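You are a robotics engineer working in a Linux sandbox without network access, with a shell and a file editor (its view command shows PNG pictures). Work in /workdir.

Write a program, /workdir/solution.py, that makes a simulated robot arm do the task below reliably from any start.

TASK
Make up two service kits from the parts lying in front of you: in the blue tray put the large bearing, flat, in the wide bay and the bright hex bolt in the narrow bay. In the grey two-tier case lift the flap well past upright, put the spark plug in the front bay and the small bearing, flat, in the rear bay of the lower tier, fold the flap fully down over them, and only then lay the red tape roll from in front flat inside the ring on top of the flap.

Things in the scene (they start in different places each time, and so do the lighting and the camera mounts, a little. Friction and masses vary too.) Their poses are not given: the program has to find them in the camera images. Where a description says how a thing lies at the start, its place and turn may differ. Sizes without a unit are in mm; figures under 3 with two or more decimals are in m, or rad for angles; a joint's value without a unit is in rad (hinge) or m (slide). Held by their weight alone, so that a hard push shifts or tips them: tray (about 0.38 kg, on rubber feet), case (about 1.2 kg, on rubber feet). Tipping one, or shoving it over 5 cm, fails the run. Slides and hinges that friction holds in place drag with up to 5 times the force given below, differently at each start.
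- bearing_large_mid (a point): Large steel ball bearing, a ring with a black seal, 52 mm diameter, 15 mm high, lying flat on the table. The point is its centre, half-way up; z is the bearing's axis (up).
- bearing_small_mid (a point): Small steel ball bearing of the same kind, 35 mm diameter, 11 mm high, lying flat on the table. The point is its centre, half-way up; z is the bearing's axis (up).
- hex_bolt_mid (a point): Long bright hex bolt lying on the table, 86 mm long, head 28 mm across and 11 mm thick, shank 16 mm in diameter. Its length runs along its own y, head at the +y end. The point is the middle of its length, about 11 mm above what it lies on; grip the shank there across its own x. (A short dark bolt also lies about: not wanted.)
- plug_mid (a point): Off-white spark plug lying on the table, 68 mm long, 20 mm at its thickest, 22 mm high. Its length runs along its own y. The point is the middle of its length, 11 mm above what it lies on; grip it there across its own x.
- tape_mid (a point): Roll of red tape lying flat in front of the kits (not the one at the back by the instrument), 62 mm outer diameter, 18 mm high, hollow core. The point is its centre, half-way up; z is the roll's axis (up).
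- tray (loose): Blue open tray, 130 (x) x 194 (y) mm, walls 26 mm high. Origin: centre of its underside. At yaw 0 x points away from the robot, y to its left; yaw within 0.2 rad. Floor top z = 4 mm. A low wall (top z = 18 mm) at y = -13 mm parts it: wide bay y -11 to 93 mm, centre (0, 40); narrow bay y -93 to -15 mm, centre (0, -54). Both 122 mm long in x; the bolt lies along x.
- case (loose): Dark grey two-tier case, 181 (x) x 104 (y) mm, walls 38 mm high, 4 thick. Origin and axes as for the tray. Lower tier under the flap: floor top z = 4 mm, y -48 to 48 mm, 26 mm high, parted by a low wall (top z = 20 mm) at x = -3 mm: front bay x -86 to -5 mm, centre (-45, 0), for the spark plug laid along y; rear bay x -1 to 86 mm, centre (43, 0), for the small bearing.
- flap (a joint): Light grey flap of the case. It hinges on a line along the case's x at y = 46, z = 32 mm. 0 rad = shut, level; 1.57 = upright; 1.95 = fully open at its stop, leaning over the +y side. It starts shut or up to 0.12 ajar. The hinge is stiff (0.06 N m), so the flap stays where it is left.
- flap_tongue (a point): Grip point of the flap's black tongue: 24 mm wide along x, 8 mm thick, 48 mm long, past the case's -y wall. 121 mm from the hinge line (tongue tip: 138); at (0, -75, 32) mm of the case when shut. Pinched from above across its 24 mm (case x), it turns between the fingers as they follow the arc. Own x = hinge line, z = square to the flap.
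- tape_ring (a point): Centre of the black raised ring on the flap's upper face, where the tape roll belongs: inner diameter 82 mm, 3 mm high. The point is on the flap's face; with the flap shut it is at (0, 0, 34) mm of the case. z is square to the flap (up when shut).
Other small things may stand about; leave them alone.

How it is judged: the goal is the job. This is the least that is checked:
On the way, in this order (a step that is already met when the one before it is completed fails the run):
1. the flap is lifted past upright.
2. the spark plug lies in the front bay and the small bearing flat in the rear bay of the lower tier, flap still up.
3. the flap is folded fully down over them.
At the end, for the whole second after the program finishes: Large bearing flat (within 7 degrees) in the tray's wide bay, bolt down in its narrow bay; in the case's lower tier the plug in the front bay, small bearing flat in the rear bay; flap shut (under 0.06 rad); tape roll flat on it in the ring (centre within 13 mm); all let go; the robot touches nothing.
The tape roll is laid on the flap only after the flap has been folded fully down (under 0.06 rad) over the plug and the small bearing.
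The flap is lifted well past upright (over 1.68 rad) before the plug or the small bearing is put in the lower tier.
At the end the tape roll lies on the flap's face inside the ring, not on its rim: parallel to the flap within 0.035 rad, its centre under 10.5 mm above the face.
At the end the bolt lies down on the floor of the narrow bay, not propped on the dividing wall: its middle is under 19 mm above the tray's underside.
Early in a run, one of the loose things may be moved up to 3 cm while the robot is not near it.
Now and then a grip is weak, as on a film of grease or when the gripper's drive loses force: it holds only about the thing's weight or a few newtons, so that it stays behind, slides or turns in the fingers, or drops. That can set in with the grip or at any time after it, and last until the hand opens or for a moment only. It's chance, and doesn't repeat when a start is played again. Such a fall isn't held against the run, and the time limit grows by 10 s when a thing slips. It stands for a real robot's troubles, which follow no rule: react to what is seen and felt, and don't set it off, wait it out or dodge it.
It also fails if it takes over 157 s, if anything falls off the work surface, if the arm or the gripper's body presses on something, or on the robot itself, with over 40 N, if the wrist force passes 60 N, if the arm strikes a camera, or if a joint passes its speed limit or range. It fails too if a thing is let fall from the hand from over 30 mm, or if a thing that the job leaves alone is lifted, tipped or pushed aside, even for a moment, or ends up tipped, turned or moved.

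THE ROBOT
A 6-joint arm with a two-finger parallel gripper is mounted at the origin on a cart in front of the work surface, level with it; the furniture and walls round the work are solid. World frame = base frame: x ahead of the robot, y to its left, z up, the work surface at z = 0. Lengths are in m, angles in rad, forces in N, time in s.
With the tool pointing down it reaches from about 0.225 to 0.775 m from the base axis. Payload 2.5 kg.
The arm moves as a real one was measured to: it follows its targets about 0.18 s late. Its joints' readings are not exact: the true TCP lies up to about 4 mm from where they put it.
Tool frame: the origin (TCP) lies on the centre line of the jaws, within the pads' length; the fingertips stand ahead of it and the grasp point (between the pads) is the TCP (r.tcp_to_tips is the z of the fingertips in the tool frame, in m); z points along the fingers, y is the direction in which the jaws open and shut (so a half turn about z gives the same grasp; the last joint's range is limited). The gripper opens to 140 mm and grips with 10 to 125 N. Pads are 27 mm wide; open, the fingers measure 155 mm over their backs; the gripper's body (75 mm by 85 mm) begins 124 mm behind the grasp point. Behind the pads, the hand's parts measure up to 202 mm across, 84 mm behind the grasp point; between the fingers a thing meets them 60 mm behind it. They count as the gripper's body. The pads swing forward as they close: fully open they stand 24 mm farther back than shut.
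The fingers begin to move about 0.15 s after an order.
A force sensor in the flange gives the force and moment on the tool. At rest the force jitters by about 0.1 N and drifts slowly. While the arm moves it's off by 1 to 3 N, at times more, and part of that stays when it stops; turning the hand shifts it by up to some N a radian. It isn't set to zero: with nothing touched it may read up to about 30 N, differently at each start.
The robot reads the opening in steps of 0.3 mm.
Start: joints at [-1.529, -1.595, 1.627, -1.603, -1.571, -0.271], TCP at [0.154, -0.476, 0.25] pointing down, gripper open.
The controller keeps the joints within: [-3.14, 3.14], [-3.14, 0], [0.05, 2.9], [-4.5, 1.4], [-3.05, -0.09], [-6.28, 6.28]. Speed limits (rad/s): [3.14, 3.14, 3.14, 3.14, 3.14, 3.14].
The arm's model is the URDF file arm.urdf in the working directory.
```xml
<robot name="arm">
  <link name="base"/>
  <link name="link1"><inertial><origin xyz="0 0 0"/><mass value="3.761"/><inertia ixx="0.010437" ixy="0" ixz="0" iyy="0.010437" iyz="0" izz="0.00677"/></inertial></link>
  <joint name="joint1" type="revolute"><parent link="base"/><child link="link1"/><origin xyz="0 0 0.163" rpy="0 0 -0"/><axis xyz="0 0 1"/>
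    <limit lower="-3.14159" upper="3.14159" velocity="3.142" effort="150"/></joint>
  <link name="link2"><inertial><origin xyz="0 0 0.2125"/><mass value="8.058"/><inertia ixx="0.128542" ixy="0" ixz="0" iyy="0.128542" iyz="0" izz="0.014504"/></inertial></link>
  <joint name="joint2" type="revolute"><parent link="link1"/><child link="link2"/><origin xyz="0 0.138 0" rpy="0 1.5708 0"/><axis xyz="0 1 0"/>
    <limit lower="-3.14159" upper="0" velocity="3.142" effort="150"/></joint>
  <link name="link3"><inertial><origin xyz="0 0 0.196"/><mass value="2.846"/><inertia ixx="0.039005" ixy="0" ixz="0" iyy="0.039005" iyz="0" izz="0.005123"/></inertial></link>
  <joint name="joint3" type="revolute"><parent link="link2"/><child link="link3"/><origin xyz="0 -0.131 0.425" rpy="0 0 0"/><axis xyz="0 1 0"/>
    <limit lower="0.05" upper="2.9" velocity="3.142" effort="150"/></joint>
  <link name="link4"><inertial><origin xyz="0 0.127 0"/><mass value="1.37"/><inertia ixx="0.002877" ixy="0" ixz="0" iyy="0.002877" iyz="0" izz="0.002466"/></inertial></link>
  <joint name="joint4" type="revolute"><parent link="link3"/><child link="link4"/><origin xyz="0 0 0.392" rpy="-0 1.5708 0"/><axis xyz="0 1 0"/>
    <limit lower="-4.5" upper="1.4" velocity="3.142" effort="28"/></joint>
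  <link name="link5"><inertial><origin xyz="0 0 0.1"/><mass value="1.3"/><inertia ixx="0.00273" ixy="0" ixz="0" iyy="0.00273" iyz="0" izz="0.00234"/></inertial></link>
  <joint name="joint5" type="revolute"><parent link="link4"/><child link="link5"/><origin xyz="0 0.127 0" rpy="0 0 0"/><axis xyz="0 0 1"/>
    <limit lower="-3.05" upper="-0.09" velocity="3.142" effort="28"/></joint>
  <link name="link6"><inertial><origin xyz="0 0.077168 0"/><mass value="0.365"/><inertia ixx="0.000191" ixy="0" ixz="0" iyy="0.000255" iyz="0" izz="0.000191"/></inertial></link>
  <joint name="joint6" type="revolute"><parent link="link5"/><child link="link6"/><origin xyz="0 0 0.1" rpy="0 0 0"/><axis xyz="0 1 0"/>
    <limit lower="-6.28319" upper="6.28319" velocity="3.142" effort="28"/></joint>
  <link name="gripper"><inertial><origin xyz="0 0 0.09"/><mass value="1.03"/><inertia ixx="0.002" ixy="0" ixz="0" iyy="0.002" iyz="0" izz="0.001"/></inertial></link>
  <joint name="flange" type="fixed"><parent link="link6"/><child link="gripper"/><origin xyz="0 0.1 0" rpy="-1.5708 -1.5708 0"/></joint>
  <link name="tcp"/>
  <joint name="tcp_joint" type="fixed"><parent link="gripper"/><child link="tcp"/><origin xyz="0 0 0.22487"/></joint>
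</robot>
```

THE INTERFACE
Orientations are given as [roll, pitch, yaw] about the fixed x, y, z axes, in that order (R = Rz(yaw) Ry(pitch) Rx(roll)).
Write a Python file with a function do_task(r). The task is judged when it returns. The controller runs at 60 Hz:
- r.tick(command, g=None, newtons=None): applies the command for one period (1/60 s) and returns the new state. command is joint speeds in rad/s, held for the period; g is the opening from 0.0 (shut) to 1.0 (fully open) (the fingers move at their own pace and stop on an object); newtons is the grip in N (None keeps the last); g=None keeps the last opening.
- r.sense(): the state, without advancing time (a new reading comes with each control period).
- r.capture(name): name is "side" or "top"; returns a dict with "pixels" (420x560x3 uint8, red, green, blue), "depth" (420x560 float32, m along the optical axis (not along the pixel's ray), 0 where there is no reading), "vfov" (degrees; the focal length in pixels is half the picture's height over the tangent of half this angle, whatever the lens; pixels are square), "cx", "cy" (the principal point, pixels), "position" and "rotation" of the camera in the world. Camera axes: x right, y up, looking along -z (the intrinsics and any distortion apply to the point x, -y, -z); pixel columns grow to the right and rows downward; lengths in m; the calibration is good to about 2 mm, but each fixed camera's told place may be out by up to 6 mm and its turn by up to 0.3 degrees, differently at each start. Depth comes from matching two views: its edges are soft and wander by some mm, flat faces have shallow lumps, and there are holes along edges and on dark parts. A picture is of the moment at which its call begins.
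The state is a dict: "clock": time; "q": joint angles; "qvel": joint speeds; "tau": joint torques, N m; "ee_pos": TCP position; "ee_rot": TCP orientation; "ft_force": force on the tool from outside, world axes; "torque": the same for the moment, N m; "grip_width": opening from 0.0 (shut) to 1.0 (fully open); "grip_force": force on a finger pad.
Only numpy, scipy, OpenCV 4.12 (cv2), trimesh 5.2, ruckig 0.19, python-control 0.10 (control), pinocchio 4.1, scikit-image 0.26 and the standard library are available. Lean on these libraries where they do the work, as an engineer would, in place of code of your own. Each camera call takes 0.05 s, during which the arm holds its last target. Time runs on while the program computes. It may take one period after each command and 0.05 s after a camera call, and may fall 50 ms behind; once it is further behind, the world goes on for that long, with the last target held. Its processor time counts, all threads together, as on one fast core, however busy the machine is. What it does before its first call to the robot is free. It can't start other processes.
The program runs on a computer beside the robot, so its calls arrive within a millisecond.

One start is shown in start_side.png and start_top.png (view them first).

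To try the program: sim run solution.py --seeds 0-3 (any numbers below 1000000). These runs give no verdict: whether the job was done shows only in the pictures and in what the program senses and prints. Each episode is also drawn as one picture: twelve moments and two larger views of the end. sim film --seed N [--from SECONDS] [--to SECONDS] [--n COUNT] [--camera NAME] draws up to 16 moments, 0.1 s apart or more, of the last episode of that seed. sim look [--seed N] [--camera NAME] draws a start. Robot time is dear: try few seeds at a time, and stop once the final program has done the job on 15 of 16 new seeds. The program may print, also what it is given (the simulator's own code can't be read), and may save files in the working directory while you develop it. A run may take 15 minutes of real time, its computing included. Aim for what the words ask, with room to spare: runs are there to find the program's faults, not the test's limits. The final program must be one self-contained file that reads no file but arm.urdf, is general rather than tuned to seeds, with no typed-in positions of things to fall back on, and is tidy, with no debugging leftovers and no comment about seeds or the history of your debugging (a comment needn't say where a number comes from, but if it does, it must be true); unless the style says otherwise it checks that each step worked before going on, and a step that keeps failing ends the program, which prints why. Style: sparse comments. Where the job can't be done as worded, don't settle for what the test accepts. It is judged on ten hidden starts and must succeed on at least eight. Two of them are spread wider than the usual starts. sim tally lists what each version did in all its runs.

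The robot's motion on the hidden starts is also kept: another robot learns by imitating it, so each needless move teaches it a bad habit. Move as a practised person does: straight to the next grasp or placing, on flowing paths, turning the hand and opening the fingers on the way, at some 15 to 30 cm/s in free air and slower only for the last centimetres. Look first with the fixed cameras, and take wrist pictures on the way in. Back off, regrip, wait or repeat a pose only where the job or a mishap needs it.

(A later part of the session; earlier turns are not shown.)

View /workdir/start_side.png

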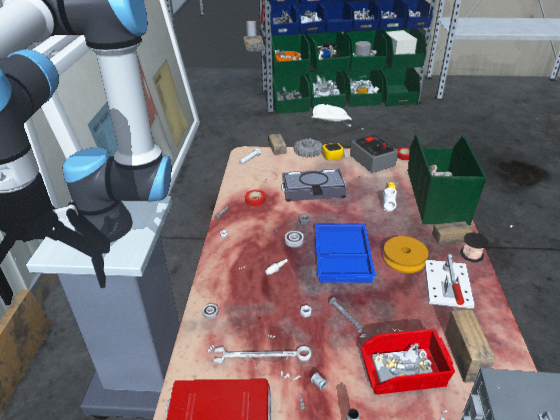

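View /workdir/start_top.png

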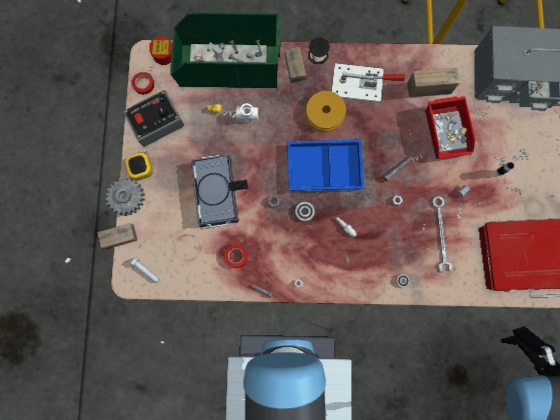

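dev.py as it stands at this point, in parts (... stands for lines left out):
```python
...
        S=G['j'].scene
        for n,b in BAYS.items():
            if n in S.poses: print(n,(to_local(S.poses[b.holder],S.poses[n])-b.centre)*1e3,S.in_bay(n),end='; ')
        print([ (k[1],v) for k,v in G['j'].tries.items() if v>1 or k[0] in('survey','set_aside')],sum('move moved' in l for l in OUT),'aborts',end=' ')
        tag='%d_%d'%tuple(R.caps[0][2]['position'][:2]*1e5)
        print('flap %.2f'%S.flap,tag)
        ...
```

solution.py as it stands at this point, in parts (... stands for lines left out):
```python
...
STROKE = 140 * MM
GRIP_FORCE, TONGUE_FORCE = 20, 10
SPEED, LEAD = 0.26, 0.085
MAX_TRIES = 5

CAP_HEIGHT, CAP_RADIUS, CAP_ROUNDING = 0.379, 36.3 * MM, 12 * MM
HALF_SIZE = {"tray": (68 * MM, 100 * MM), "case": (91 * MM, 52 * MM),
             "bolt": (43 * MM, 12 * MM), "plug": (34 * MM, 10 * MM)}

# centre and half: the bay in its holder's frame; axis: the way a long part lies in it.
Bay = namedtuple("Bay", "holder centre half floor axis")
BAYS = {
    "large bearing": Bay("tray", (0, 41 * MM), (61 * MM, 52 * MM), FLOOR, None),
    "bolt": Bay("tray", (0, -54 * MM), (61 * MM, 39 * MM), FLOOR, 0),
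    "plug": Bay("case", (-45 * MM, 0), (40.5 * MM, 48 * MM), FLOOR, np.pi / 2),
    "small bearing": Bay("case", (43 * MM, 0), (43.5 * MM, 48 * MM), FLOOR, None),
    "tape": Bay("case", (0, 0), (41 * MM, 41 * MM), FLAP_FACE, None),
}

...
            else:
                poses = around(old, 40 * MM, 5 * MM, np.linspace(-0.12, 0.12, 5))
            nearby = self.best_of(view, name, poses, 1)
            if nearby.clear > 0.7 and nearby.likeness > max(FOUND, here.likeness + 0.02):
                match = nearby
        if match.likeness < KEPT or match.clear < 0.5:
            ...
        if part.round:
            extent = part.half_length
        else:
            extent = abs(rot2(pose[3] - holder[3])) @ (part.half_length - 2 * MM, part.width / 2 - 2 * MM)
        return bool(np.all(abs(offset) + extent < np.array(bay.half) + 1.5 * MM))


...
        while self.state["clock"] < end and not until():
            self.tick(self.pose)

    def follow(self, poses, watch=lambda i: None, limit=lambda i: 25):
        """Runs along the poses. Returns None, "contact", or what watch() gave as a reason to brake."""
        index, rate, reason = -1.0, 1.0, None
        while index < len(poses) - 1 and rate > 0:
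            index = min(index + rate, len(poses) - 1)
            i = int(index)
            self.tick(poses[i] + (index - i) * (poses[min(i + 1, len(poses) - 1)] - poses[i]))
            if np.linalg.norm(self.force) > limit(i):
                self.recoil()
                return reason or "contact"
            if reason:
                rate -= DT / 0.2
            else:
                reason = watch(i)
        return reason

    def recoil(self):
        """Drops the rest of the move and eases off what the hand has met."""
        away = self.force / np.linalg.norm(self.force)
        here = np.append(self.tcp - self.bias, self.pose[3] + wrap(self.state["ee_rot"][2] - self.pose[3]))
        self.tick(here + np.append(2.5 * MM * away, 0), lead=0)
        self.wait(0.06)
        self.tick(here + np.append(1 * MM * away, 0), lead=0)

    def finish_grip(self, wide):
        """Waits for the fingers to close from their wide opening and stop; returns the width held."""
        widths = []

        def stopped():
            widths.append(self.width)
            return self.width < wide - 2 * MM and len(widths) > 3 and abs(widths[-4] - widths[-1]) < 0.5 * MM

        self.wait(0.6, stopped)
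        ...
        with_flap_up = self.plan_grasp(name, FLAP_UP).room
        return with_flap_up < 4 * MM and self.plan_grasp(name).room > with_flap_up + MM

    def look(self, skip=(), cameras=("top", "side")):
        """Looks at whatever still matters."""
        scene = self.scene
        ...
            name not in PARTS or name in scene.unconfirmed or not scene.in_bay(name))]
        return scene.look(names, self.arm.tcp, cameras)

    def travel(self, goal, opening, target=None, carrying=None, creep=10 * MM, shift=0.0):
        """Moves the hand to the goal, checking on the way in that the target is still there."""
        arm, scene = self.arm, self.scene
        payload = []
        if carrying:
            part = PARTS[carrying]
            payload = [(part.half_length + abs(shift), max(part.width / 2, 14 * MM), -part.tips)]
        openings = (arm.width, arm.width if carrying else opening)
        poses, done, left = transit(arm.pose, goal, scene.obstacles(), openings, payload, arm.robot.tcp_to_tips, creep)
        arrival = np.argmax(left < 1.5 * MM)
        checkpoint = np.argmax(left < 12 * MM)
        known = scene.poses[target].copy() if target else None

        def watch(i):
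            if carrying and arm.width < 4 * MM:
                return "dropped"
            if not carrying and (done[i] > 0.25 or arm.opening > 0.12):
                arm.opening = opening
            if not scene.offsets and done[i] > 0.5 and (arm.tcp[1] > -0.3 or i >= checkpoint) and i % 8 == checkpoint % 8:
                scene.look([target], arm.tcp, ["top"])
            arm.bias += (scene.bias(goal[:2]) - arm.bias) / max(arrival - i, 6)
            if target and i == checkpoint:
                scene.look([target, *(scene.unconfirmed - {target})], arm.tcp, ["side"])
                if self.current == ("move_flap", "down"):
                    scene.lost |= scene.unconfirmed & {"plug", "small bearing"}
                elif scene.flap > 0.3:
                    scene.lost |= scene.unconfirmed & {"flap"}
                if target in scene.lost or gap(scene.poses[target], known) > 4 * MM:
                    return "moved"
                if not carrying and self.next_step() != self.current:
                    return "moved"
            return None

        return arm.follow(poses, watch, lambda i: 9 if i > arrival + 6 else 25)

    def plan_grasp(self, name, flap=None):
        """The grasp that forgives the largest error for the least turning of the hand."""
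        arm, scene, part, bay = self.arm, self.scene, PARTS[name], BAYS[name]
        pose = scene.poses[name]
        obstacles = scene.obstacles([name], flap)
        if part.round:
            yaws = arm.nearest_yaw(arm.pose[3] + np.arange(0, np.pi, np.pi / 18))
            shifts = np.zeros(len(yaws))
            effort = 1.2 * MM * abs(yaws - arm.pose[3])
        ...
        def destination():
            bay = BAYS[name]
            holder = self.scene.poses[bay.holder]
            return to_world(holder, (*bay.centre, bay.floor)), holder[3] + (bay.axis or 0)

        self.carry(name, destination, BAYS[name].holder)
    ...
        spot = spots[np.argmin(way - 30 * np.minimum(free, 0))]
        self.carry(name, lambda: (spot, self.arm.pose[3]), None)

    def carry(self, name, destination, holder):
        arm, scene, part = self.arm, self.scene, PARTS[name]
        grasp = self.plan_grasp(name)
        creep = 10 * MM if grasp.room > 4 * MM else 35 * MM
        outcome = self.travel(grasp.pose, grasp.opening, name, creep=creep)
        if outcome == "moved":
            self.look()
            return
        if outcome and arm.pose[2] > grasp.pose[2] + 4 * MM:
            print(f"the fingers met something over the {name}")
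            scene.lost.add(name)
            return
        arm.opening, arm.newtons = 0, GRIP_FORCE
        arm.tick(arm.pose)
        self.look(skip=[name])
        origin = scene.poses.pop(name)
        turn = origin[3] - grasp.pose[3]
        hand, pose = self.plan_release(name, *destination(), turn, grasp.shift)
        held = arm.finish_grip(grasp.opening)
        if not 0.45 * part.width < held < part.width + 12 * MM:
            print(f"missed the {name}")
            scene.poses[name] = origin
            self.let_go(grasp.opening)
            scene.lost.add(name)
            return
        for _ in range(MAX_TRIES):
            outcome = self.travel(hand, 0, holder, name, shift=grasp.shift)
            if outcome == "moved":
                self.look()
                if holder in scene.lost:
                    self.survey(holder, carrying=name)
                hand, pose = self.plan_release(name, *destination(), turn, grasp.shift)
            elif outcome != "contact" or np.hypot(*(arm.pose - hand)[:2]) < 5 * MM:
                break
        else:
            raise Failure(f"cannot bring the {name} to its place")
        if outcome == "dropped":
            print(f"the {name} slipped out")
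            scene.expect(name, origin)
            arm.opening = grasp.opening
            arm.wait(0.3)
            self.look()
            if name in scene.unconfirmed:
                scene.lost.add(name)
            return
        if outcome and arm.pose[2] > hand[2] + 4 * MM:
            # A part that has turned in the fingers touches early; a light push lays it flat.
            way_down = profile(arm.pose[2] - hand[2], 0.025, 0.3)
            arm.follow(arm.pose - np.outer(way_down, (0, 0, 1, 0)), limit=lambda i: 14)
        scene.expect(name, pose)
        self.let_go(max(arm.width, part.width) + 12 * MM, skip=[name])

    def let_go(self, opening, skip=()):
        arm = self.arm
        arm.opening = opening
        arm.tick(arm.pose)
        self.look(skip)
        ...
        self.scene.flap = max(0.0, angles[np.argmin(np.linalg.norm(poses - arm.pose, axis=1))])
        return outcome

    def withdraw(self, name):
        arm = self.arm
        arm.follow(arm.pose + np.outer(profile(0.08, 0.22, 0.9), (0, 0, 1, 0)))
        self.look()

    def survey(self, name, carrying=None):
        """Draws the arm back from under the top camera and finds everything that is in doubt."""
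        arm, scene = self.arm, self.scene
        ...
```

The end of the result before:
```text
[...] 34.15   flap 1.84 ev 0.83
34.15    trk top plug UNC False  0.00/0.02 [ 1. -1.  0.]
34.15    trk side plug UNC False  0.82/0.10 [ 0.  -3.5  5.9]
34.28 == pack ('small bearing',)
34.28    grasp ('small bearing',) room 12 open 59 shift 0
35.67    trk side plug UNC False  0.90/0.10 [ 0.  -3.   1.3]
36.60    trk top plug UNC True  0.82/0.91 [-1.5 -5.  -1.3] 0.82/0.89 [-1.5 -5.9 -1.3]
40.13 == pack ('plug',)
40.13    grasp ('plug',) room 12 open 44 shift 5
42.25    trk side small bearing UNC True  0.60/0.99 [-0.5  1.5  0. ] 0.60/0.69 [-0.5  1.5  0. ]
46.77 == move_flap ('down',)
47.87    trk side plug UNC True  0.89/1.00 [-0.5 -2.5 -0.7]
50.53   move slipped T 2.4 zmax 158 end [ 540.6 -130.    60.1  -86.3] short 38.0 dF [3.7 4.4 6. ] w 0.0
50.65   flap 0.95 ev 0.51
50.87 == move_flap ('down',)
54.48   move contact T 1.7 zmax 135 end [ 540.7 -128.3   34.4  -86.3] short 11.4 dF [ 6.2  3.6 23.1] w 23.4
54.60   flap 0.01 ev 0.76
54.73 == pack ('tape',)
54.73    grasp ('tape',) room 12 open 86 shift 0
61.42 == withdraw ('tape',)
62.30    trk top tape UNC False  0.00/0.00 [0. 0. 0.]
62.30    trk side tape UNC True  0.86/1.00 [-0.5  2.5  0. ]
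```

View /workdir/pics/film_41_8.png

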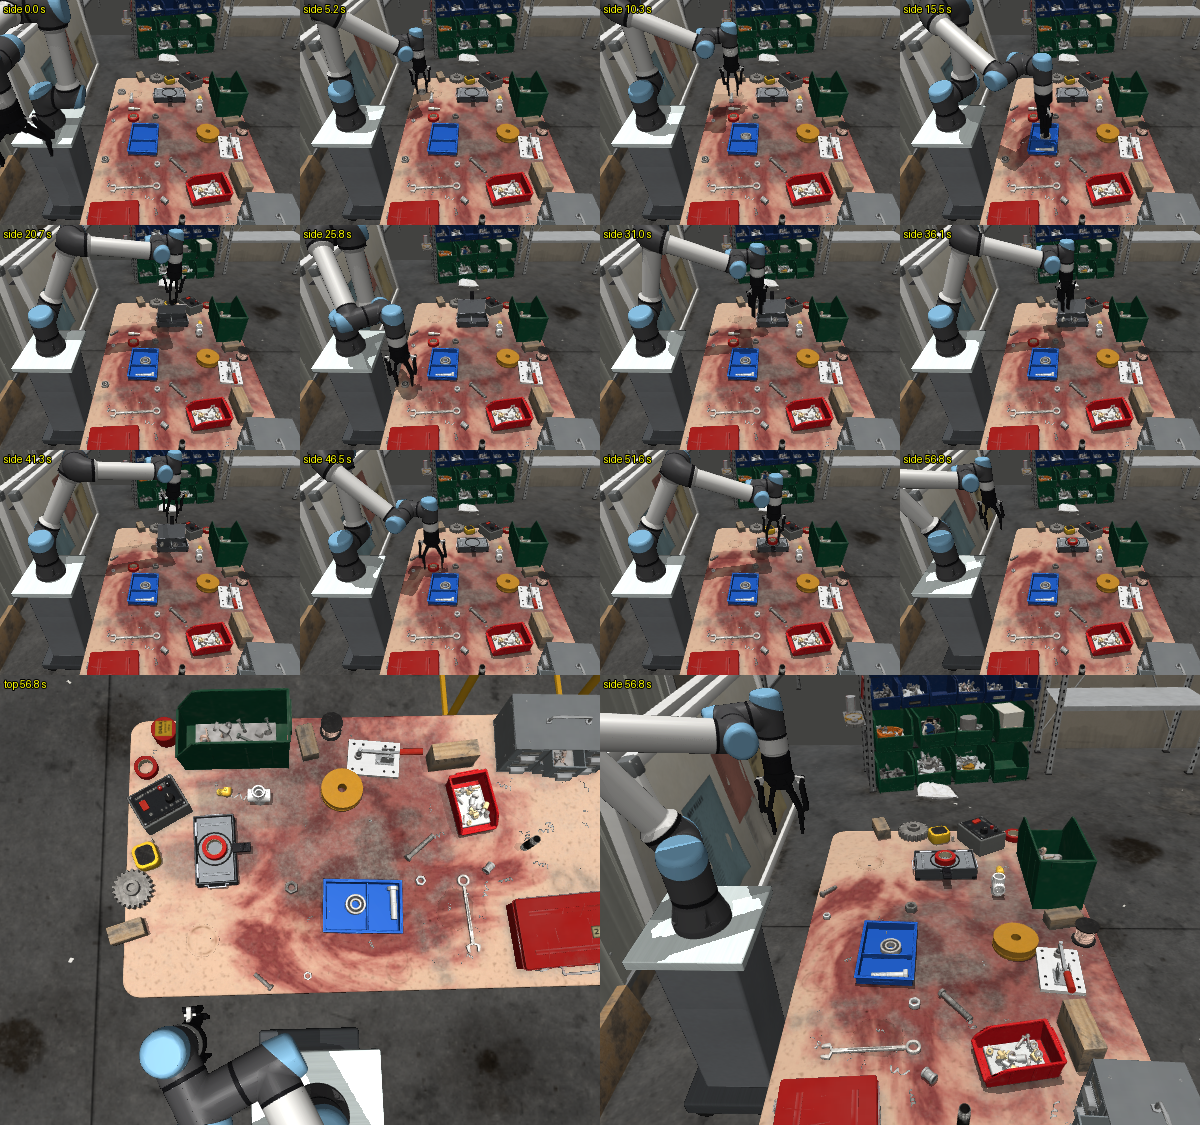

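```bash
cd /workdir; python3 - <<'E'
s=open('solution.py').read()
def rep(a,b):
    global s
    assert s.count(a)==1,(a,s.count(a));s=s.replace(a,b)
rep("MAX_TRIES = 5","MAX_TRIES = 6")
rep('''# centre and half: the bay in its holder's frame; axis: the way a long part lies in it.
Bay = namedtuple("Bay", "holder centre half floor axis")''','''# In the holder's frame. axis: the way a long part lies; divider: the direction of the low wall.
Bay = namedtuple("Bay", "holder centre half floor axis divider")''')
rep("52 * MM), FLOOR, None)","52 * MM), FLOOR, 0, (0, -1))")
rep("39 * MM), FLOOR, 0)","39 * MM), FLOOR, 0, (0, 1))")
rep("FLOOR, np.pi / 2)","FLOOR, np.pi / 2, (1, 0))")
rep("48 * MM), FLOOR, None)","48 * MM), FLOOR, 0, (-1, 0))")
rep("FLAP_FACE, None)","FLAP_FACE, 0, (0, 0))")
rep("(bay.axis or 0)","bay.axis")
rep('''(part.half_length - 2 * MM, part.width / 2 - 2 * MM)
        return bool(np.all(abs(offset) + extent < np.array(bay.half) + 1.5 * MM))''','''(part.half_length, part.width / 2 - 2 * MM)
        # A part that reaches the low wall may be leaning on it.
        slack = np.where(offset * bay.divider > 0, -1.5 * MM, 3 * MM)
        return bool(np.all(abs(offset) + extent < bay.half + slack))''')
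rep('''            if nearby.clear > 0.7 and nearby.likeness > max(FOUND, here.likeness + 0.02):''','''            if nearby.clear > 0.6 and nearby.likeness > max(FOUND if name in PARTS else KEPT, here.likeness + 0.02):''')
a=s.index("    def follow(");b=s.index("    def finish_grip")
s=s[:a]+'''    def follow(self, poses, watch=lambda i: None, limit=lambda i: 25):
        """Runs along the poses. Returns None, "contact", or what watch() gave as a reason to stop."""
        index, rate, reason = -1.0, 1.0, None
        while index < len(poses) - 1 and rate > 0:
            index = min(index + rate, len(poses) - 1)
            i = int(index)
            step = poses[min(i + 1, len(poses) - 1)] - poses[i]
            self.tick(poses[i] + (index - i) * step)
            if np.linalg.norm(self.force) > limit(i):
                self.halt(self.force / np.linalg.norm(self.force))
                return reason or "contact"
            reason = reason or watch(i)
            if reason == "slipped" and -step[2] > np.hypot(*step[:2]):
                # The closing fingers must not come down on what they have just lost.
                self.halt(np.array([0, 0, 1]))
                break
            if reason:
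                rate -= DT / 0.2
        return reason

    def halt(self, away):
        """Stops at once, easing off in the given direction."""
        here = np.append(self.tcp - self.bias, self.pose[3] + wrap(self.state["ee_rot"][2] - self.pose[3]))
        for ease in (2.5, 2.5, 2.5, 2.5, 1):
            self.tick(here + np.append(ease * MM * away, 0), lead=0)

    def lift(self, height):
        if height > 0:
            self.follow(self.pose + np.outer(profile(height, 0.22, 0.9), (0, 0, 1, 0)))

'''+s[b:]
a=s.index("    def travel(");b=s.index("    def plan_grasp")
s=s[:a]+'''    def travel(self, goal, opening, target=None, carrying=None, creep=10 * MM, shift=0.0):
        """Moves the hand to the goal, checking on the way in that the target and its neighbours haven't moved."""
        arm, scene = self.arm, self.scene
        payload = []
        if carrying:
            part = PARTS[carrying]
            payload = [(part.half_length + abs(shift), max(part.width / 2, 14 * MM), -part.tips)]
        width = arm.width
        poses, done, left = transit(arm.pose, goal, scene.obstacles(), (width, width if carrying else opening),
                                    payload, arm.robot.tcp_to_tips, creep)
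        arrival, checkpoint = np.argmax(left < 1.5 * MM), np.argmax(left < 12 * MM)
        near = [name for name in self.of_interest() if not carrying and scene.covers(name, goal, 70 * MM)]
        known = {name: scene.poses[name] for name in (target, *near)} if target else {}

        def watch(i):
            if carrying and arm.width < max(width - 3 * MM, 4 * MM):
                return "slipped"
            if not carrying and (done[i] > 0.25 or arm.opening > 0.12):
                arm.opening = opening
            cap_in_view = done[i] > 0.5 and (arm.tcp[1] > -0.3 or i >= checkpoint)
            if not scene.offsets and cap_in_view and (checkpoint - i) % 10 == 0:
                scene.look(known, arm.tcp, ["top"])
            arm.bias += (scene.bias(goal[:2]) - arm.bias) / max(arrival - i, 6)
            if target and i == checkpoint and not self.still_right(known, carrying):
                return "changed"
            return None

        return arm.follow(poses, watch, lambda i: 9 if i > arrival + 6 else 25)

    def still_right(self, known, carrying):
        """A last look under the hand: are things where they were, and did the step before work?"""
        scene = self.scene
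        scene.look([*known, *sorted(scene.unconfirmed - known.keys())], self.arm.tcp, ["side"])
        if self.current == ("move_flap", "down"):
            scene.lost |= scene.unconfirmed & {"plug", "small bearing"}
        elif scene.flap > 0.3:
            scene.lost |= scene.unconfirmed & {"flap"}
        if any(name in scene.lost or gap(scene.poses[name], pose) > 4 * MM for name, pose in known.items()):
            return False
        return bool(carrying) or self.next_step() == self.current

'''+s[b:]
a=s.index("    def look(self, skip");b=s.index("    def travel(")
s=s[:a]+'''    def of_interest(self):
        scene = self.scene
        return [name for name in scene.poses if name not in PARTS or name in scene.unconfirmed or not scene.in_bay(name)]

    def look(self, skip=()):
        return self.scene.look([name for name in self.of_interest() if name not in skip], self.arm.tcp)

'''+s[b:]
s=s.replace('outcome == "moved"','outcome == "changed"')
a=s.index("    def carry(");b=s.index("    def let_go")
s=s[:a]+'''    def carry(self, name, destination, holder):
        arm, scene, part = self.arm, self.scene, PARTS[name]
        grasp = self.plan_grasp(name)
        if not self.pick(name, grasp):
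            return
        origin = scene.poses.pop(name)
        for _ in range(MAX_TRIES):
            hand, pose = self.plan_release(name, *destination(), origin[3] - grasp.pose[3], grasp.shift)
            outcome = self.travel(hand, 0, holder, name, shift=grasp.shift)
            if outcome == "slipped" and arm.finish_grip(STROKE) < 4 * MM:
                self.after_drop(name, origin, grasp.opening)
                return
            if outcome == "changed":
                self.look()
                if holder in scene.lost:
                    self.survey(holder, name)
            elif not outcome or (outcome == "contact" and np.hypot(*(arm.pose - hand)[:2]) < 5 * MM):
                break
        else:
            raise Failure(f"cannot bring the {name} to its place")
        if arm.pose[2] > hand[2] + 4 * MM:
            # A part that has turned in the fingers touches early; a light push lays it flat.
            way_down = profile(arm.pose[2] - hand[2], 0.025, 0.3)
            arm.follow(arm.pose - np.outer(way_down, (0, 0, 1, 0)), limit=lambda i: 14)
        scene.expect(name, pose)
        self.let_go(max(arm.width, part.width) + 12 * MM, skip=(name, holder))

    def pick(self, name, grasp):
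        arm, width = self.arm, PARTS[name].width
        outcome = self.travel(grasp.pose, grasp.opening, name, creep=10 * MM if grasp.room > 4 * MM else 35 * MM)
        if outcome == "changed":
            self.look()
            return False
        if outcome and arm.pose[2] > grasp.pose[2] + 4 * MM:
            print(f"the fingers met something over the {name}")
        else:
            arm.opening, arm.newtons = 0, GRIP_FORCE
            arm.tick(arm.pose)
            self.look(skip=[name])
            if 0.45 * width < arm.finish_grip(grasp.opening) < width + 12 * MM:
                return True
            print(f"missed the {name}")
            self.let_go(grasp.opening)
        self.scene.lost.add(name)
        return False

    def after_drop(self, name, origin, opening):
        """Mostly the part has stayed behind; if it isn't seen there, it counts as lost."""
        print(f"the {name} slipped out")
        self.scene.expect(name, origin)
        self.arm.lift(0.07 - self.arm.pose[2])
        self.let_go(opening)
        self.scene.lost |= self.scene.unconfirmed & {name}

'''+s[b:]
rep('''    def withdraw(self, name):
        arm = self.arm
        arm.follow(arm.pose + np.outer(profile(0.08, 0.22, 0.9), (0, 0, 1, 0)))
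''','''    def withdraw(self, _):
        self.arm.lift(0.08)
''')
rep("def survey(self, name, carrying=None)","def survey(self, _, carrying=None)")
open('solution.py','w').write(s)
s=open('dev.py').read().replace("'move moved'","'move changed'");open('dev.py','w').write(s)
E
sed -n 386,665p solution.py; sed -n '/^class Job/,$p' solution.py
```

```text
        centre[:2] += shift
    return (tcp - centre)[:2]


class Scene:
    """What is known of the things on the table, kept up to date by look()."""

    def __init__(self, robot):
        self.robot = robot
        shots = {camera: robot.capture(camera) for camera in ("top", "side")}
        self.mounts = {camera: level(shot) for camera, shot in shots.items()}
        self.poses = {}
        self.flap = 0.0
        self.unconfirmed, self.lost = set(), set()
        self.offsets = []
        self.side_error = {}
        self.fixtures = None
        self.heights = np.zeros(MAP.shape[:2], np.float32)
        top = View(shots["top"], self.mounts["top"])
        for name in ("tray", "case", *PARTS):
            if not self.find(top, name):
                raise Failure(f"cannot find the {name}")
            if name == "case":
                self.flap = max(0.0, flap_angle([top], self.poses[name])[0])
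                self.poses[name] = top.refine(self.model(name), self.poses[name], True).pose
        self.map_clutter(top, None)
        self.fixtures = cKDTree(self.clutter[:, :2], balanced_tree=False)
        self.align_side(shots["side"])

    def model(self, name):
        if name in PARTS:
            return PARTS[name].model
        rows = [TRAY if name == "tray" else CASE]
        if name == "case" and self.flap < 0.3:
            rows.append(swing(FLAP, self.flap))
        for part in self.contents(name):
            body = PARTS[part].model[PARTS[part].model[:, 3] > 0][::4].copy()
            body[:, :3] = to_world(self.poses[part], body[:, :3])
            body[:, :2] = to_local(self.poses[name], body)
            rows.append(body)
        return np.vstack(rows)

    def covers(self, name, xy, margin):
        local = abs(to_local(self.poses[name], xy))
        if name in PARTS and PARTS[name].round:
            return np.hypot(local[..., 0], local[..., 1]) < PARTS[name].half_length + margin
        half_x, half_y = HALF_SIZE[name]
        return (local[..., 0] < half_x + margin) & (local[..., 1] < half_y + margin)

    def support(self, xy):
        """The height of what a part would lie on."""
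        height = np.zeros(np.shape(xy)[:-1])
        for holder, floor in (("tray", FLOOR), ("case", FLAP_FACE if self.flap < 0.3 else FLOOR)):
            height[self.covers(holder, xy, 0)] = floor
        return height

    def best_of(self, view, name, poses, tries):
        """The best match among the poses, leaving out those where another part lies."""
        if name in PARTS:
            poses[:, 2] = self.support(poses[:, :2])
            if self.fixtures:
                poses = poses[self.fixtures.query(poses[:, :2], distance_upper_bound=CELL)[0] > CELL]
            for other in self.poses.keys() & PARTS.keys() - {name} - self.lost:
                poses = poses[~self.covers(other, poses, 3 * MM) | (poses[:, 2] > self.poses[other][2] + 0.02)]
        if not len(poses):
            return Match(None, 0, 0, 0)
        return view.search(self.model(name), poses, turns(name), tries)

    def find(self, top, name):
        """Searches the whole of the reachable table."""
        bright, saturation, height, _ = cv2.split(top.sample(MAP))
        if name in PARTS:
            part = PARTS[name]
            height = height - self.support(MAP[..., :2])
            cue = (height > 4 * MM) & (height < 40 * MM) & ((saturation > 0.45) == (name == "tape"))
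            size = (part.width, part.width)
            yaws = [0] if part.round else np.arange(0, 2 * np.pi, np.pi / 12)
        else:
            if name == "tray":
                pixels = cv2.remap(top.pixels, top.project(MAP), None, cv2.INTER_LINEAR)
                cue = (pixels[..., 2] > 1.6 * pixels[..., 0] + 10) & (height < 40 * MM)
            else:
                inside = (bright < 0.5) & (saturation < 0.25) & (self.flap > 0.3)
                cue = (saturation < 0.4) & (height < 55 * MM) & ((height > 22 * MM) | inside)
            size = 2 * np.array(HALF_SIZE[name])
            yaws = np.arange(-0.48, 0.5, 0.06)
        share = ndimage.uniform_filter(cue.astype(np.float32), [round(s / CELL) for s in size]) * WITHIN_REACH
        likely = share > ((0.25 if part.round else 0.5) if name in PARTS else 0.93 * share.max())
        if turns(name):
            likely &= np.indices(likely.shape).sum(0) % 2 == 0
        match = self.best_of(top, name, spread(MAP[likely] * (1, 1, 0), yaws), 5)
        if match.likeness < KEPT or match.clear < 0.7:
            return False
        self.move(name, match.pose)
        self.confirm(name)
        return True

    def contents(self, holder):
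        return [name for name in PARTS if name in self.poses and self.covers(holder, self.poses[name], 0)]

    def move(self, name, pose):
        """Sets a thing's pose; what lies in a holder goes with it."""
        if name in self.poses and name not in PARTS:
            old = self.poses[name]
            for part in self.contents(name):
                x, y, z, yaw = self.poses[part]
                self.poses[part] = np.array([*to_world(pose, to_local(old, (x, y))), z, yaw + pose[3] - old[3]])
                if name == "tray" and gap(pose, old) > 8 * MM:
                    self.unconfirmed.add(part)
        self.poses[name] = pose

    def confirm(self, name):
        self.unconfirmed.discard(name)
        self.lost.discard(name)

    def expect(self, name, pose):
        self.poses[name] = pose
        self.side_error.pop(name, None)
        self.unconfirmed.add(name)

    def align_side(self, shot):
        """Shifts and turns the side camera to agree with the top one."""
        side = View(shot, self.mounts["side"])
        matches = {name: side.search(self.model(name), around(pose, 27 * MM, 3.5 * MM, [0]), turns(name))
                   for name, pose in self.poses.items()}
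        matches = {name: m.pose for name, m in matches.items() if m.likeness > FOUND and m.clear > 0.8}
        if len(matches) < 2:
            raise Failure("the two cameras disagree")
        seen = np.array([pose[:2] for pose in matches.values()])
        known = np.array([self.poses[name][:2] for name in matches])
        a, b = seen - seen.mean(0), known - known.mean(0)
        turn = np.sum(a[:, 0] * b[:, 1] - a[:, 1] * b[:, 0]) / (np.sum(a * b) + 0.1)
        shift = np.median(known - seen @ rot2(turn).T, axis=0)
        move = np.array([*shift, 0, turn])
        position, rotation = self.mounts["side"]
        self.mounts["side"] = to_world(move, position), Rotation.from_euler("z", turn).as_matrix() @ rotation
        for name, pose in matches.items():
            self.side_error[name] = np.append(to_world(move, pose[:3]), pose[3] + turn) - self.poses[name]

    def unhidden(self, view, name):
        """The thing's model, less the points that a holder's walls hide from the camera."""
        model = self.model(name)
        if name in PARTS:
            for holder, rim in (("tray", 26 * MM), ("case", 40 * MM)):
                sight = view.on_ray(to_world(self.poses[name], model[:, :3]), rim)
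                inside = self.covers(holder, self.poses[name], 0)
                model = model[self.covers(holder, sight, -7 * MM) if inside else ~self.covers(holder, sight, 0)]
        return model

    def track(self, view, name, camera):
        """Follows a thing near its last pose; returns whether it was seen."""
        old = self.poses[name]
        error = self.side_error.get(name, 0) if camera == "side" else 0
        model = self.unhidden(view, name)
        if name in PARTS and len(model) < 0.3 * len(PARTS[name].model):
            return False
        match = here = view.refine(model, old + error, turns(name))
        if here.clear < 0.4:
            return False
        if here.likeness < 0.66 or np.hypot(*(here.pose - error - old)[:2]) > 3 * MM:
            if name in PARTS:
                poses = around(old, 38 * MM, 3.5 * MM, np.linspace(-0.5, 0.5, 5) if turns(name) else [0])
            else:
                poses = around(old, 40 * MM, 5 * MM, np.linspace(-0.12, 0.12, 5))
            nearby = self.best_of(view, name, poses, 1)
            if nearby.clear > 0.6 and nearby.likeness > max(FOUND if name in PARTS else KEPT, here.likeness + 0.02):
                match = nearby
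        if match.likeness < KEPT or match.clear < 0.5:
            if here.likeness < MISSING and here.clear > 0.8 and (camera == "top" or name in self.side_error):
                self.lost.add(name)
            return False
        sharp = camera == "top" and match.clear > 0.82 and match.likeness > FOUND
        shifted = gap(match.pose - error, old) > (5 * MM if name in PARTS else 8 * MM)
        if sharp or (shifted and match.likeness > here.unrefined + 0.12):
            self.move(name, match.pose - error)
        self.confirm(name)
        return True

    def look(self, names, tcp, cameras=("top", "side")):
        views = {camera: View(self.robot.capture(camera), self.mounts[camera]) for camera in cameras}
        if "flap" in self.unconfirmed:
            angle, evidence = flap_angle(views.values(), self.poses["case"])
            if evidence > 0.3:
                self.flap = max(0.0, angle)
                self.confirm("flap")
        for name in names:
            if name in self.poses:
                any(self.track(view, name, camera) for camera, view in views.items())
        if "top" in views:
            offset = cap_offset(views["top"], tcp)
            if offset is not None:
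                self.offsets.append(np.append(tcp[:2], offset))
            if "side" in views:
                self.map_clutter(views["top"], tcp)
        return views

    def bias(self, xy):
        """What to add to a place in the scene to get the arm's own reading of it."""
        if not self.offsets:
            return np.zeros(3)
        offsets = np.array(self.offsets)
        weights = 1 / (0.12 ** 2 + ((offsets[:, :2] - xy) ** 2).sum(1))
        return np.append(np.average(offsets[:, 2:], axis=0, weights=weights), 0)

    def map_clutter(self, top, tcp):
        """Updates the heights of all that isn't modelled, wherever the arm doesn't hide it."""
        bright, saturation, height, tallest = cv2.split(top.sample(MAP))
        if tcp is None:
            visible = (tallest < 0.25) & (MAP_RADIUS > REACH[0])
            self.table = cv2.erode(np.uint8(height > -12 * MM), np.ones((35, 35))) > 0
        else:
            visible = cv2.dilate(tallest, np.ones((9, 9))) < 0.06
            visible &= np.hypot(MAP[..., 0] - tcp[0], MAP[..., 1] - tcp[1]) > 0.11
        ground = np.float32(abs(height) < 4 * MM)
        lumps = cv2.blur(height * ground, (15, 15)) / (cv2.blur(ground, (15, 15)) + 0.05)
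        height = cv2.GaussianBlur((height - lumps) * visible, (3, 3), 0.7)
        steel = (saturation < 0.14) & (bright > 0.65) & (height > 1 * MM)
        self.heights[visible] = np.maximum(height, 4 * MM * steel)[visible]
        cells = np.nonzero(self.heights > 3 * MM)
        self.heights[cells] *= ~self.modelled(top, top.on_ray(MAP[cells], self.heights[cells]))
        _, labels, stats, _ = cv2.connectedComponentsWithStats(np.uint8(self.heights > 3 * MM))
        cells = np.nonzero((labels > 0) & (stats[labels, cv2.CC_STAT_AREA] > 7))
        self.clutter = top.on_ray(MAP[cells], self.heights[cells])
        # Small things read lower than they are.
        self.clutter[:, 2] += np.minimum(0.6 * self.clutter[:, 2], 8 * MM) + 2 * MM

    def modelled(self, top, points):
        """Which depth readings belong to a known thing or to the blurred edge behind it."""
        known = np.zeros(len(points), bool)
        for name, pose in self.poses.items():
            near = np.flatnonzero(np.hypot(*(points[:, :2] - pose[:2]).T) < (0.07 if name in PARTS else 0.16))
            height = pose[2] + (PARTS[name].height if name in PARTS else 35 * MM)
            for place in (points[near], top.on_ray(points[near], height)):
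                known[near] |= self.covers(name, place, 6 * MM if name in PARTS else 10 * MM)
                if name == "case":
                    x, y = to_local(pose, place).T
                    known[near] |= (abs(x) < 20 * MM) & (abs(y + 70 * MM) < 30 * MM) & (self.flap < 0.5)
                    known[near] |= (abs(x) < 0.1) & (abs(y) < 0.11) & (place[:, 2] > 45 * MM)
        return known

    def obstacles(self, without=(), flap=None):
        solids = [to_world(pose, SOLIDS[name]) for name, pose in self.poses.items() if name not in without]
        if "flap" not in without:
            angles = np.linspace(0, 1.95, 6) if "flap" in self.lost else [self.flap if flap is None else flap]
            solids += [to_world(self.poses["case"], swing(FLAP_SOLID, angle)) for angle in angles]
        clutter = self.clutter
        for name in self.poses.keys() & set(without):
            clutter = clutter[~self.covers(name, clutter, 6 * MM)]
        return np.vstack([clutter, *solids])

    def in_bay(self, name):
        part, bay = PARTS[name], BAYS[name]
        pose, holder = self.poses[name], self.poses[bay.holder]
        offset = to_local(holder, pose) - bay.centre
        if name in self.lost or abs(pose[2] - bay.floor) > MM:
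            return False
        if name == "tape":
            return np.hypot(*offset) < 8 * MM
        if part.round:
            extent = part.half_length
        else:
            extent = abs(rot2(pose[3] - holder[3])) @ (part.half_length, part.width / 2 - 2 * MM)
        # A part that reaches the low wall may be leaning on it.
        slack = np.where(offset * bay.divider > 0, -1.5 * MM, 3 * MM)
        return bool(np.all(abs(offset) + extent < bay.half + slack))


def gap(a, b):
    """How far apart two poses are, counting a turn at the lever of a small part."""
    return np.hypot(*(a - b)[:2]) + 20 * MM * abs(wrap(a[3] - b[3]))


# ---------------------------------------------------------------- planning
# Hand poses are (x, y, z, yaw) of the TCP, pointing down; the jaws close across the yaw direction.

def setback(opening):
    """How far the pads stand behind their shut position."""
    return 0.1 * (1 - np.sqrt(1 - (opening / 0.2 - 0.049) ** 2))


class Job:
    def __init__(self, robot, model):
        self.scene = Scene(robot)
        self.arm = Arm(robot, model)
        self.tries = Counter()
        self.current = None

    def run(self):
        while True:
            step = self.next_step()
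            if step[0] == "done":
                return
            self.tries[step] += 1
            if self.tries[step] > MAX_TRIES:
                raise Failure(f"'{' '.join(step)}' did not work in {MAX_TRIES} tries")
            self.current = step
            getattr(self, step[0])(step[1])

    def next_step(self):
        scene = self.scene
        if scene.lost:
            return "survey", min(scene.lost)
        for kit in (("large bearing", "bolt"), ("small bearing", "plug")):
            todo = [name for name in kit if not scene.in_bay(name)]
            if not todo:
                continue
            if BAYS[kit[0]].holder == "case" and scene.flap < FLAP_UP_MIN:
                hemmed = [name for name in todo if scene.flap < 0.3 and self.hemmed_in(name)]
                return ("set_aside", hemmed[0]) if hemmed else ("move_flap", "up")
            if self.current and self.current[1] in todo:
                return "pack", self.current[1]
            # The plug goes last, as the side camera sees it best over the case's wall.
            return "pack", min(todo, key=self.detour) if BAYS[kit[0]].holder == "tray" else todo[0]
        if scene.flap > FLAP_SHUT_MAX:
            return "move_flap", "down"
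        if not scene.in_bay("tape"):
            return "pack", "tape"
        if self.current[0] == "pack":
            return "withdraw", "tape"
        if scene.unconfirmed:
            return "survey", min(scene.unconfirmed)
        return "done", ""

    def detour(self, name):
        """How much longer the way is if the part is fetched now and not from its holder later."""
        place, holder = self.scene.poses[name][:2], self.scene.poses[BAYS[name].holder][:2]
        return np.linalg.norm(place - self.arm.pose[:2]) - np.linalg.norm(place - holder)

    def hemmed_in(self, name):
        """Whether the raised flap would keep the hand from the part."""
        if np.hypot(*(self.scene.poses[name] - self.scene.poses["case"])[:2]) > 0.22:
            return False
        with_flap_up = self.plan_grasp(name, FLAP_UP).room
        return with_flap_up < 4 * MM and self.plan_grasp(name).room > with_flap_up + MM

    def of_interest(self):
        scene = self.scene
        return [name for name in scene.poses if name not in PARTS or name in scene.unconfirmed or not scene.in_bay(name)]

    def look(self, skip=()):
        return self.scene.look([name for name in self.of_interest() if name not in skip], self.arm.tcp)

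    def travel(self, goal, opening, target=None, carrying=None, creep=10 * MM, shift=0.0):
        """Moves the hand to the goal, checking on the way in that the target and its neighbours haven't moved."""
        arm, scene = self.arm, self.scene
        payload = []
        if carrying:
            part = PARTS[carrying]
            payload = [(part.half_length + abs(shift), max(part.width / 2, 14 * MM), -part.tips)]
        width = arm.width
        poses, done, left = transit(arm.pose, goal, scene.obstacles(), (width, width if carrying else opening),
                                    payload, arm.robot.tcp_to_tips, creep)
        arrival, checkpoint = np.argmax(left < 1.5 * MM), np.argmax(left < 12 * MM)
        near = [name for name in self.of_interest() if not carrying and scene.covers(name, goal, 70 * MM)]
        known = {name: scene.poses[name] for name in (target, *near)} if target else {}

        def watch(i):
            if carrying and arm.width < max(width - 3 * MM, 4 * MM):
                return "slipped"
            if not carrying and (done[i] > 0.25 or arm.opening > 0.12):
                arm.opening = opening
            cap_in_view = done[i] > 0.5 and (arm.tcp[1] > -0.3 or i >= checkpoint)
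            if not scene.offsets and cap_in_view and (checkpoint - i) % 10 == 0:
                scene.look(known, arm.tcp, ["top"])
            arm.bias += (scene.bias(goal[:2]) - arm.bias) / max(arrival - i, 6)
            if target and i == checkpoint and not self.still_right(known, carrying):
                return "changed"
            return None

        return arm.follow(poses, watch, lambda i: 9 if i > arrival + 6 else 25)

    def still_right(self, known, carrying):
        """A last look under the hand: are things where they were, and did the step before work?"""
        scene = self.scene
        scene.look([*known, *sorted(scene.unconfirmed - known.keys())], self.arm.tcp, ["side"])
        if self.current == ("move_flap", "down"):
            scene.lost |= scene.unconfirmed & {"plug", "small bearing"}
        elif scene.flap > 0.3:
            scene.lost |= scene.unconfirmed & {"flap"}
        if any(name in scene.lost or gap(scene.poses[name], pose) > 4 * MM for name, pose in known.items()):
            return False
        return bool(carrying) or self.next_step() == self.current

    def plan_grasp(self, name, flap=None):
        """The grasp that forgives the largest error for the least turning of the hand."""
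        arm, scene, part, bay = self.arm, self.scene, PARTS[name], BAYS[name]
        pose = scene.poses[name]
        obstacles = scene.obstacles([name], flap)
        if part.round:
            yaws = arm.nearest_yaw(arm.pose[3] + np.arange(0, np.pi, np.pi / 18))
            shifts = np.zeros(len(yaws))
            effort = 1.2 * MM * abs(yaws - arm.pose[3])
        else:
            shifts = part.grip_at + np.array([0, -4, 4, -8, 8, -14, 14]) * MM
            yaws = arm.nearest_yaw(np.full(len(shifts), pose[3]))
            effort = 0.2 * abs(shifts - part.grip_at)
        places = to_world(pose, np.column_stack([shifts, 0 * shifts]))
        tips = pose[2] + part.tips
        options = []
        for play in np.array([12, 9, 6, 4]) * MM:
            opening = part.width + 2 * play
            tolerance = np.minimum(play, room(obstacles, places, yaws, opening, tips + setback(opening) - setback(part.width)))
            i = np.argmax(tolerance - effort)
            hand = np.array([*places[i], arm.height_for(tips, part.width), yaws[i]])
            options.append((tolerance[i] - effort[i], Grasp(hand, opening, shifts[i], tolerance[i])))
        return max(options, key=lambda option: option[0])[1]

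    def plan_release(self, name, place, axis, turn, shift):
        """The hand's pose and the part's for setting it down; turn is the part's yaw less the hand's."""
        arm, part = self.arm, PARTS[name]
        if part.round:
            yaws = arm.nearest_yaw(arm.pose[3] + np.arange(0, np.pi, np.pi / 18))
            clearance = room(self.scene.obstacles(), np.tile(place[:2], (len(yaws), 1)), yaws,
                             part.width + 12 * MM, place[2] + part.tips)
            yaw = yaws[np.argmax(np.minimum(clearance, 14 * MM) - 1.5 * MM * abs(yaws - arm.pose[3]))]
        else:
            yaw = float(arm.nearest_yaw(axis))
        pose = np.append(place, 0 if part.round else yaw + turn)
        height = arm.height_for(place[2] + part.tips + 1.5 * MM, part.width)
        return np.array([*to_world(pose, (shift, 0)), height, yaw]), pose

    def pack(self, name):
        def destination():
            bay = BAYS[name]
            holder = self.scene.poses[bay.holder]
            return to_world(holder, (*bay.centre, bay.floor)), holder[3] + bay.axis

        self.carry(name, destination, BAYS[name].holder)

    def set_aside(self, name):
        """Moves a part to the nearest free spot before the flap goes up."""
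        scene = self.scene
        spots = MAP[::4, ::4][(scene.table & (MAP_RADIUS > 0.3) & (MAP_RADIUS < 0.7))[::4, ::4]] * (1, 1, 0)
        spots = spots[scene.support(spots[:, :2]) == 0]
        obstacles = scene.obstacles([name], FLAP_UP)
        free = np.minimum(cKDTree(obstacles[:, :2]).query(spots[:, :2])[0] - 55 * MM,
                          cKDTree(obstacles[obstacles[:, 2] > 0.06, :2]).query(spots[:, :2])[0] - 90 * MM)
        way = sum(np.hypot(*(spots[:, :2] - scene.poses[n][:2]).T) for n in (name, "case"))
        spot = spots[np.argmin(way - 30 * np.minimum(free, 0))]
        self.carry(name, lambda: (spot, self.arm.pose[3]), None)

    def carry(self, name, destination, holder):
        arm, scene, part = self.arm, self.scene, PARTS[name]
        grasp = self.plan_grasp(name)
        if not self.pick(name, grasp):
            return
        origin = scene.poses.pop(name)
        for _ in range(MAX_TRIES):
            hand, pose = self.plan_release(name, *destination(), origin[3] - grasp.pose[3], grasp.shift)
            outcome = self.travel(hand, 0, holder, name, shift=grasp.shift)
            if outcome == "slipped" and arm.finish_grip(STROKE) < 4 * MM:
                self.after_drop(name, origin, grasp.opening)
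                return
            if outcome == "changed":
                self.look()
                if holder in scene.lost:
                    self.survey(holder, name)
            elif not outcome or (outcome == "contact" and np.hypot(*(arm.pose - hand)[:2]) < 5 * MM):
                break
        else:
            raise Failure(f"cannot bring the {name} to its place")
        if arm.pose[2] > hand[2] + 4 * MM:
            # A part that has turned in the fingers touches early; a light push lays it flat.
            way_down = profile(arm.pose[2] - hand[2], 0.025, 0.3)
            arm.follow(arm.pose - np.outer(way_down, (0, 0, 1, 0)), limit=lambda i: 14)
        scene.expect(name, pose)
        self.let_go(max(arm.width, part.width) + 12 * MM, skip=(name, holder))

    def pick(self, name, grasp):
        arm, width = self.arm, PARTS[name].width
        outcome = self.travel(grasp.pose, grasp.opening, name, creep=10 * MM if grasp.room > 4 * MM else 35 * MM)
        if outcome == "changed":
            self.look()
            return False
        if outcome and arm.pose[2] > grasp.pose[2] + 4 * MM:
            print(f"the fingers met something over the {name}")
        else:
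            arm.opening, arm.newtons = 0, GRIP_FORCE
            arm.tick(arm.pose)
            self.look(skip=[name])
            if 0.45 * width < arm.finish_grip(grasp.opening) < width + 12 * MM:
                return True
            print(f"missed the {name}")
            self.let_go(grasp.opening)
        self.scene.lost.add(name)
        return False

    def after_drop(self, name, origin, opening):
        """Mostly the part has stayed behind; if it isn't seen there, it counts as lost."""
        print(f"the {name} slipped out")
        self.scene.expect(name, origin)
        self.arm.lift(0.07 - self.arm.pose[2])
        self.let_go(opening)
        self.scene.lost |= self.scene.unconfirmed & {name}

    def let_go(self, opening, skip=()):
        arm = self.arm
        arm.opening = opening
        arm.tick(arm.pose)
        self.look(skip)
        arm.wait(0.8, lambda: arm.width > opening - 4 * MM)

    def tongue(self, angle, radius=TONGUE_RADIUS):
        return to_world(self.scene.poses["case"], swing((0, HINGE_Y - radius, HINGE_Z), angle))

    def move_flap(self, way):
        arm, scene = self.arm, self.scene
        start = scene.flap
        yaw = arm.nearest_yaw(np.array([scene.poses["case"][3] + np.pi / 2]))
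        obstacles, shut = scene.obstacles(["flap"]), self.tongue(0)
        _, depth, play = max(
            (min(play, 7 * MM, room(obstacles, shut[None, :2], yaw, TONGUE_WIDTH + 2 * play, shut[2] - depth - 3 * MM)[0]),
             depth, play) for depth in (14 * MM, 11 * MM, 8 * MM) for play in (11 * MM, 6 * MM))
        hand = np.append(self.tongue(start), yaw)
        hand[2] = arm.height_for(hand[2] - depth, TONGUE_WIDTH)
        opening = TONGUE_WIDTH + 2 * play
        outcome = self.travel(hand, opening, "case")
        if outcome == "changed":
            self.look()
            return
        if outcome:
            print("the fingers met something over the tongue")
            scene.unconfirmed.add("flap")
            scene.lost.add("case")
            return
        arm.opening, arm.newtons = 0, TONGUE_FORCE
        held = arm.finish_grip(opening)
        outcome = self.swing_flap(start, way) if abs(held - TONGUE_WIDTH) < 5 * MM else "missed"
        scene.unconfirmed.add("flap")
        self.let_go(opening)
        if outcome in ("slipped", "missed"):
            print(f"lost hold of the tongue ({outcome})")
            scene.lost |= scene.unconfirmed & {"flap"}

    def swing_flap(self, start, way):
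        """Takes the gripped tongue along its arc: up to a set angle, or down until the flap is felt to seat."""
        arm = self.arm
        # The tongue turns in the pads about a point a little beyond their middle.
        radius = TONGUE_RADIUS + TONGUE_PIVOT
        if way == "up":
            angles = start + profile(radius * (FLAP_UP - start), 0.18, 0.5) / radius
        else:
            angles = start - descent(radius * (start + 0.07), 0.18, 15 * MM, 0.025) / radius
        poses = arm.pose + [np.append(self.tongue(angle, radius) - self.tongue(start, radius), 0) for angle in angles]
        outcome = arm.follow(poses, lambda i: "slipped" if arm.width < TONGUE_WIDTH - 6 * MM else None,
                             lambda i: 8 if way == "down" and angles[i] < 0.08 else 25)
        self.scene.flap = max(0.0, angles[np.argmin(np.linalg.norm(poses - arm.pose, axis=1))])
        return outcome

    def withdraw(self, _):
        self.arm.lift(0.08)
        self.look()

    def survey(self, _, carrying=None):
        """Draws the arm back from under the top camera and finds everything that is in doubt."""
        arm, scene = self.arm, self.scene
        side = np.sign(arm.pose[1]) * np.clip(abs(arm.pose[1]), 0.22, 0.35)
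        self.travel(np.array([0.2, side, 0.14, arm.pose[3]]), arm.opening, carrying=carrying)
        arm.wait(0.1)
        top = self.look()["top"]
        scene.lost |= scene.unconfirmed
        for thing in ("tray", "case", *PARTS):
            if thing in scene.lost:
                scene.find(top, thing)


def do_task(r):
    model = pin.buildModelFromUrdf("arm.urdf")
    try:
        Job(r, model).run()
    except Failure as failure:
        print(f"Stopped: {failure}")
```

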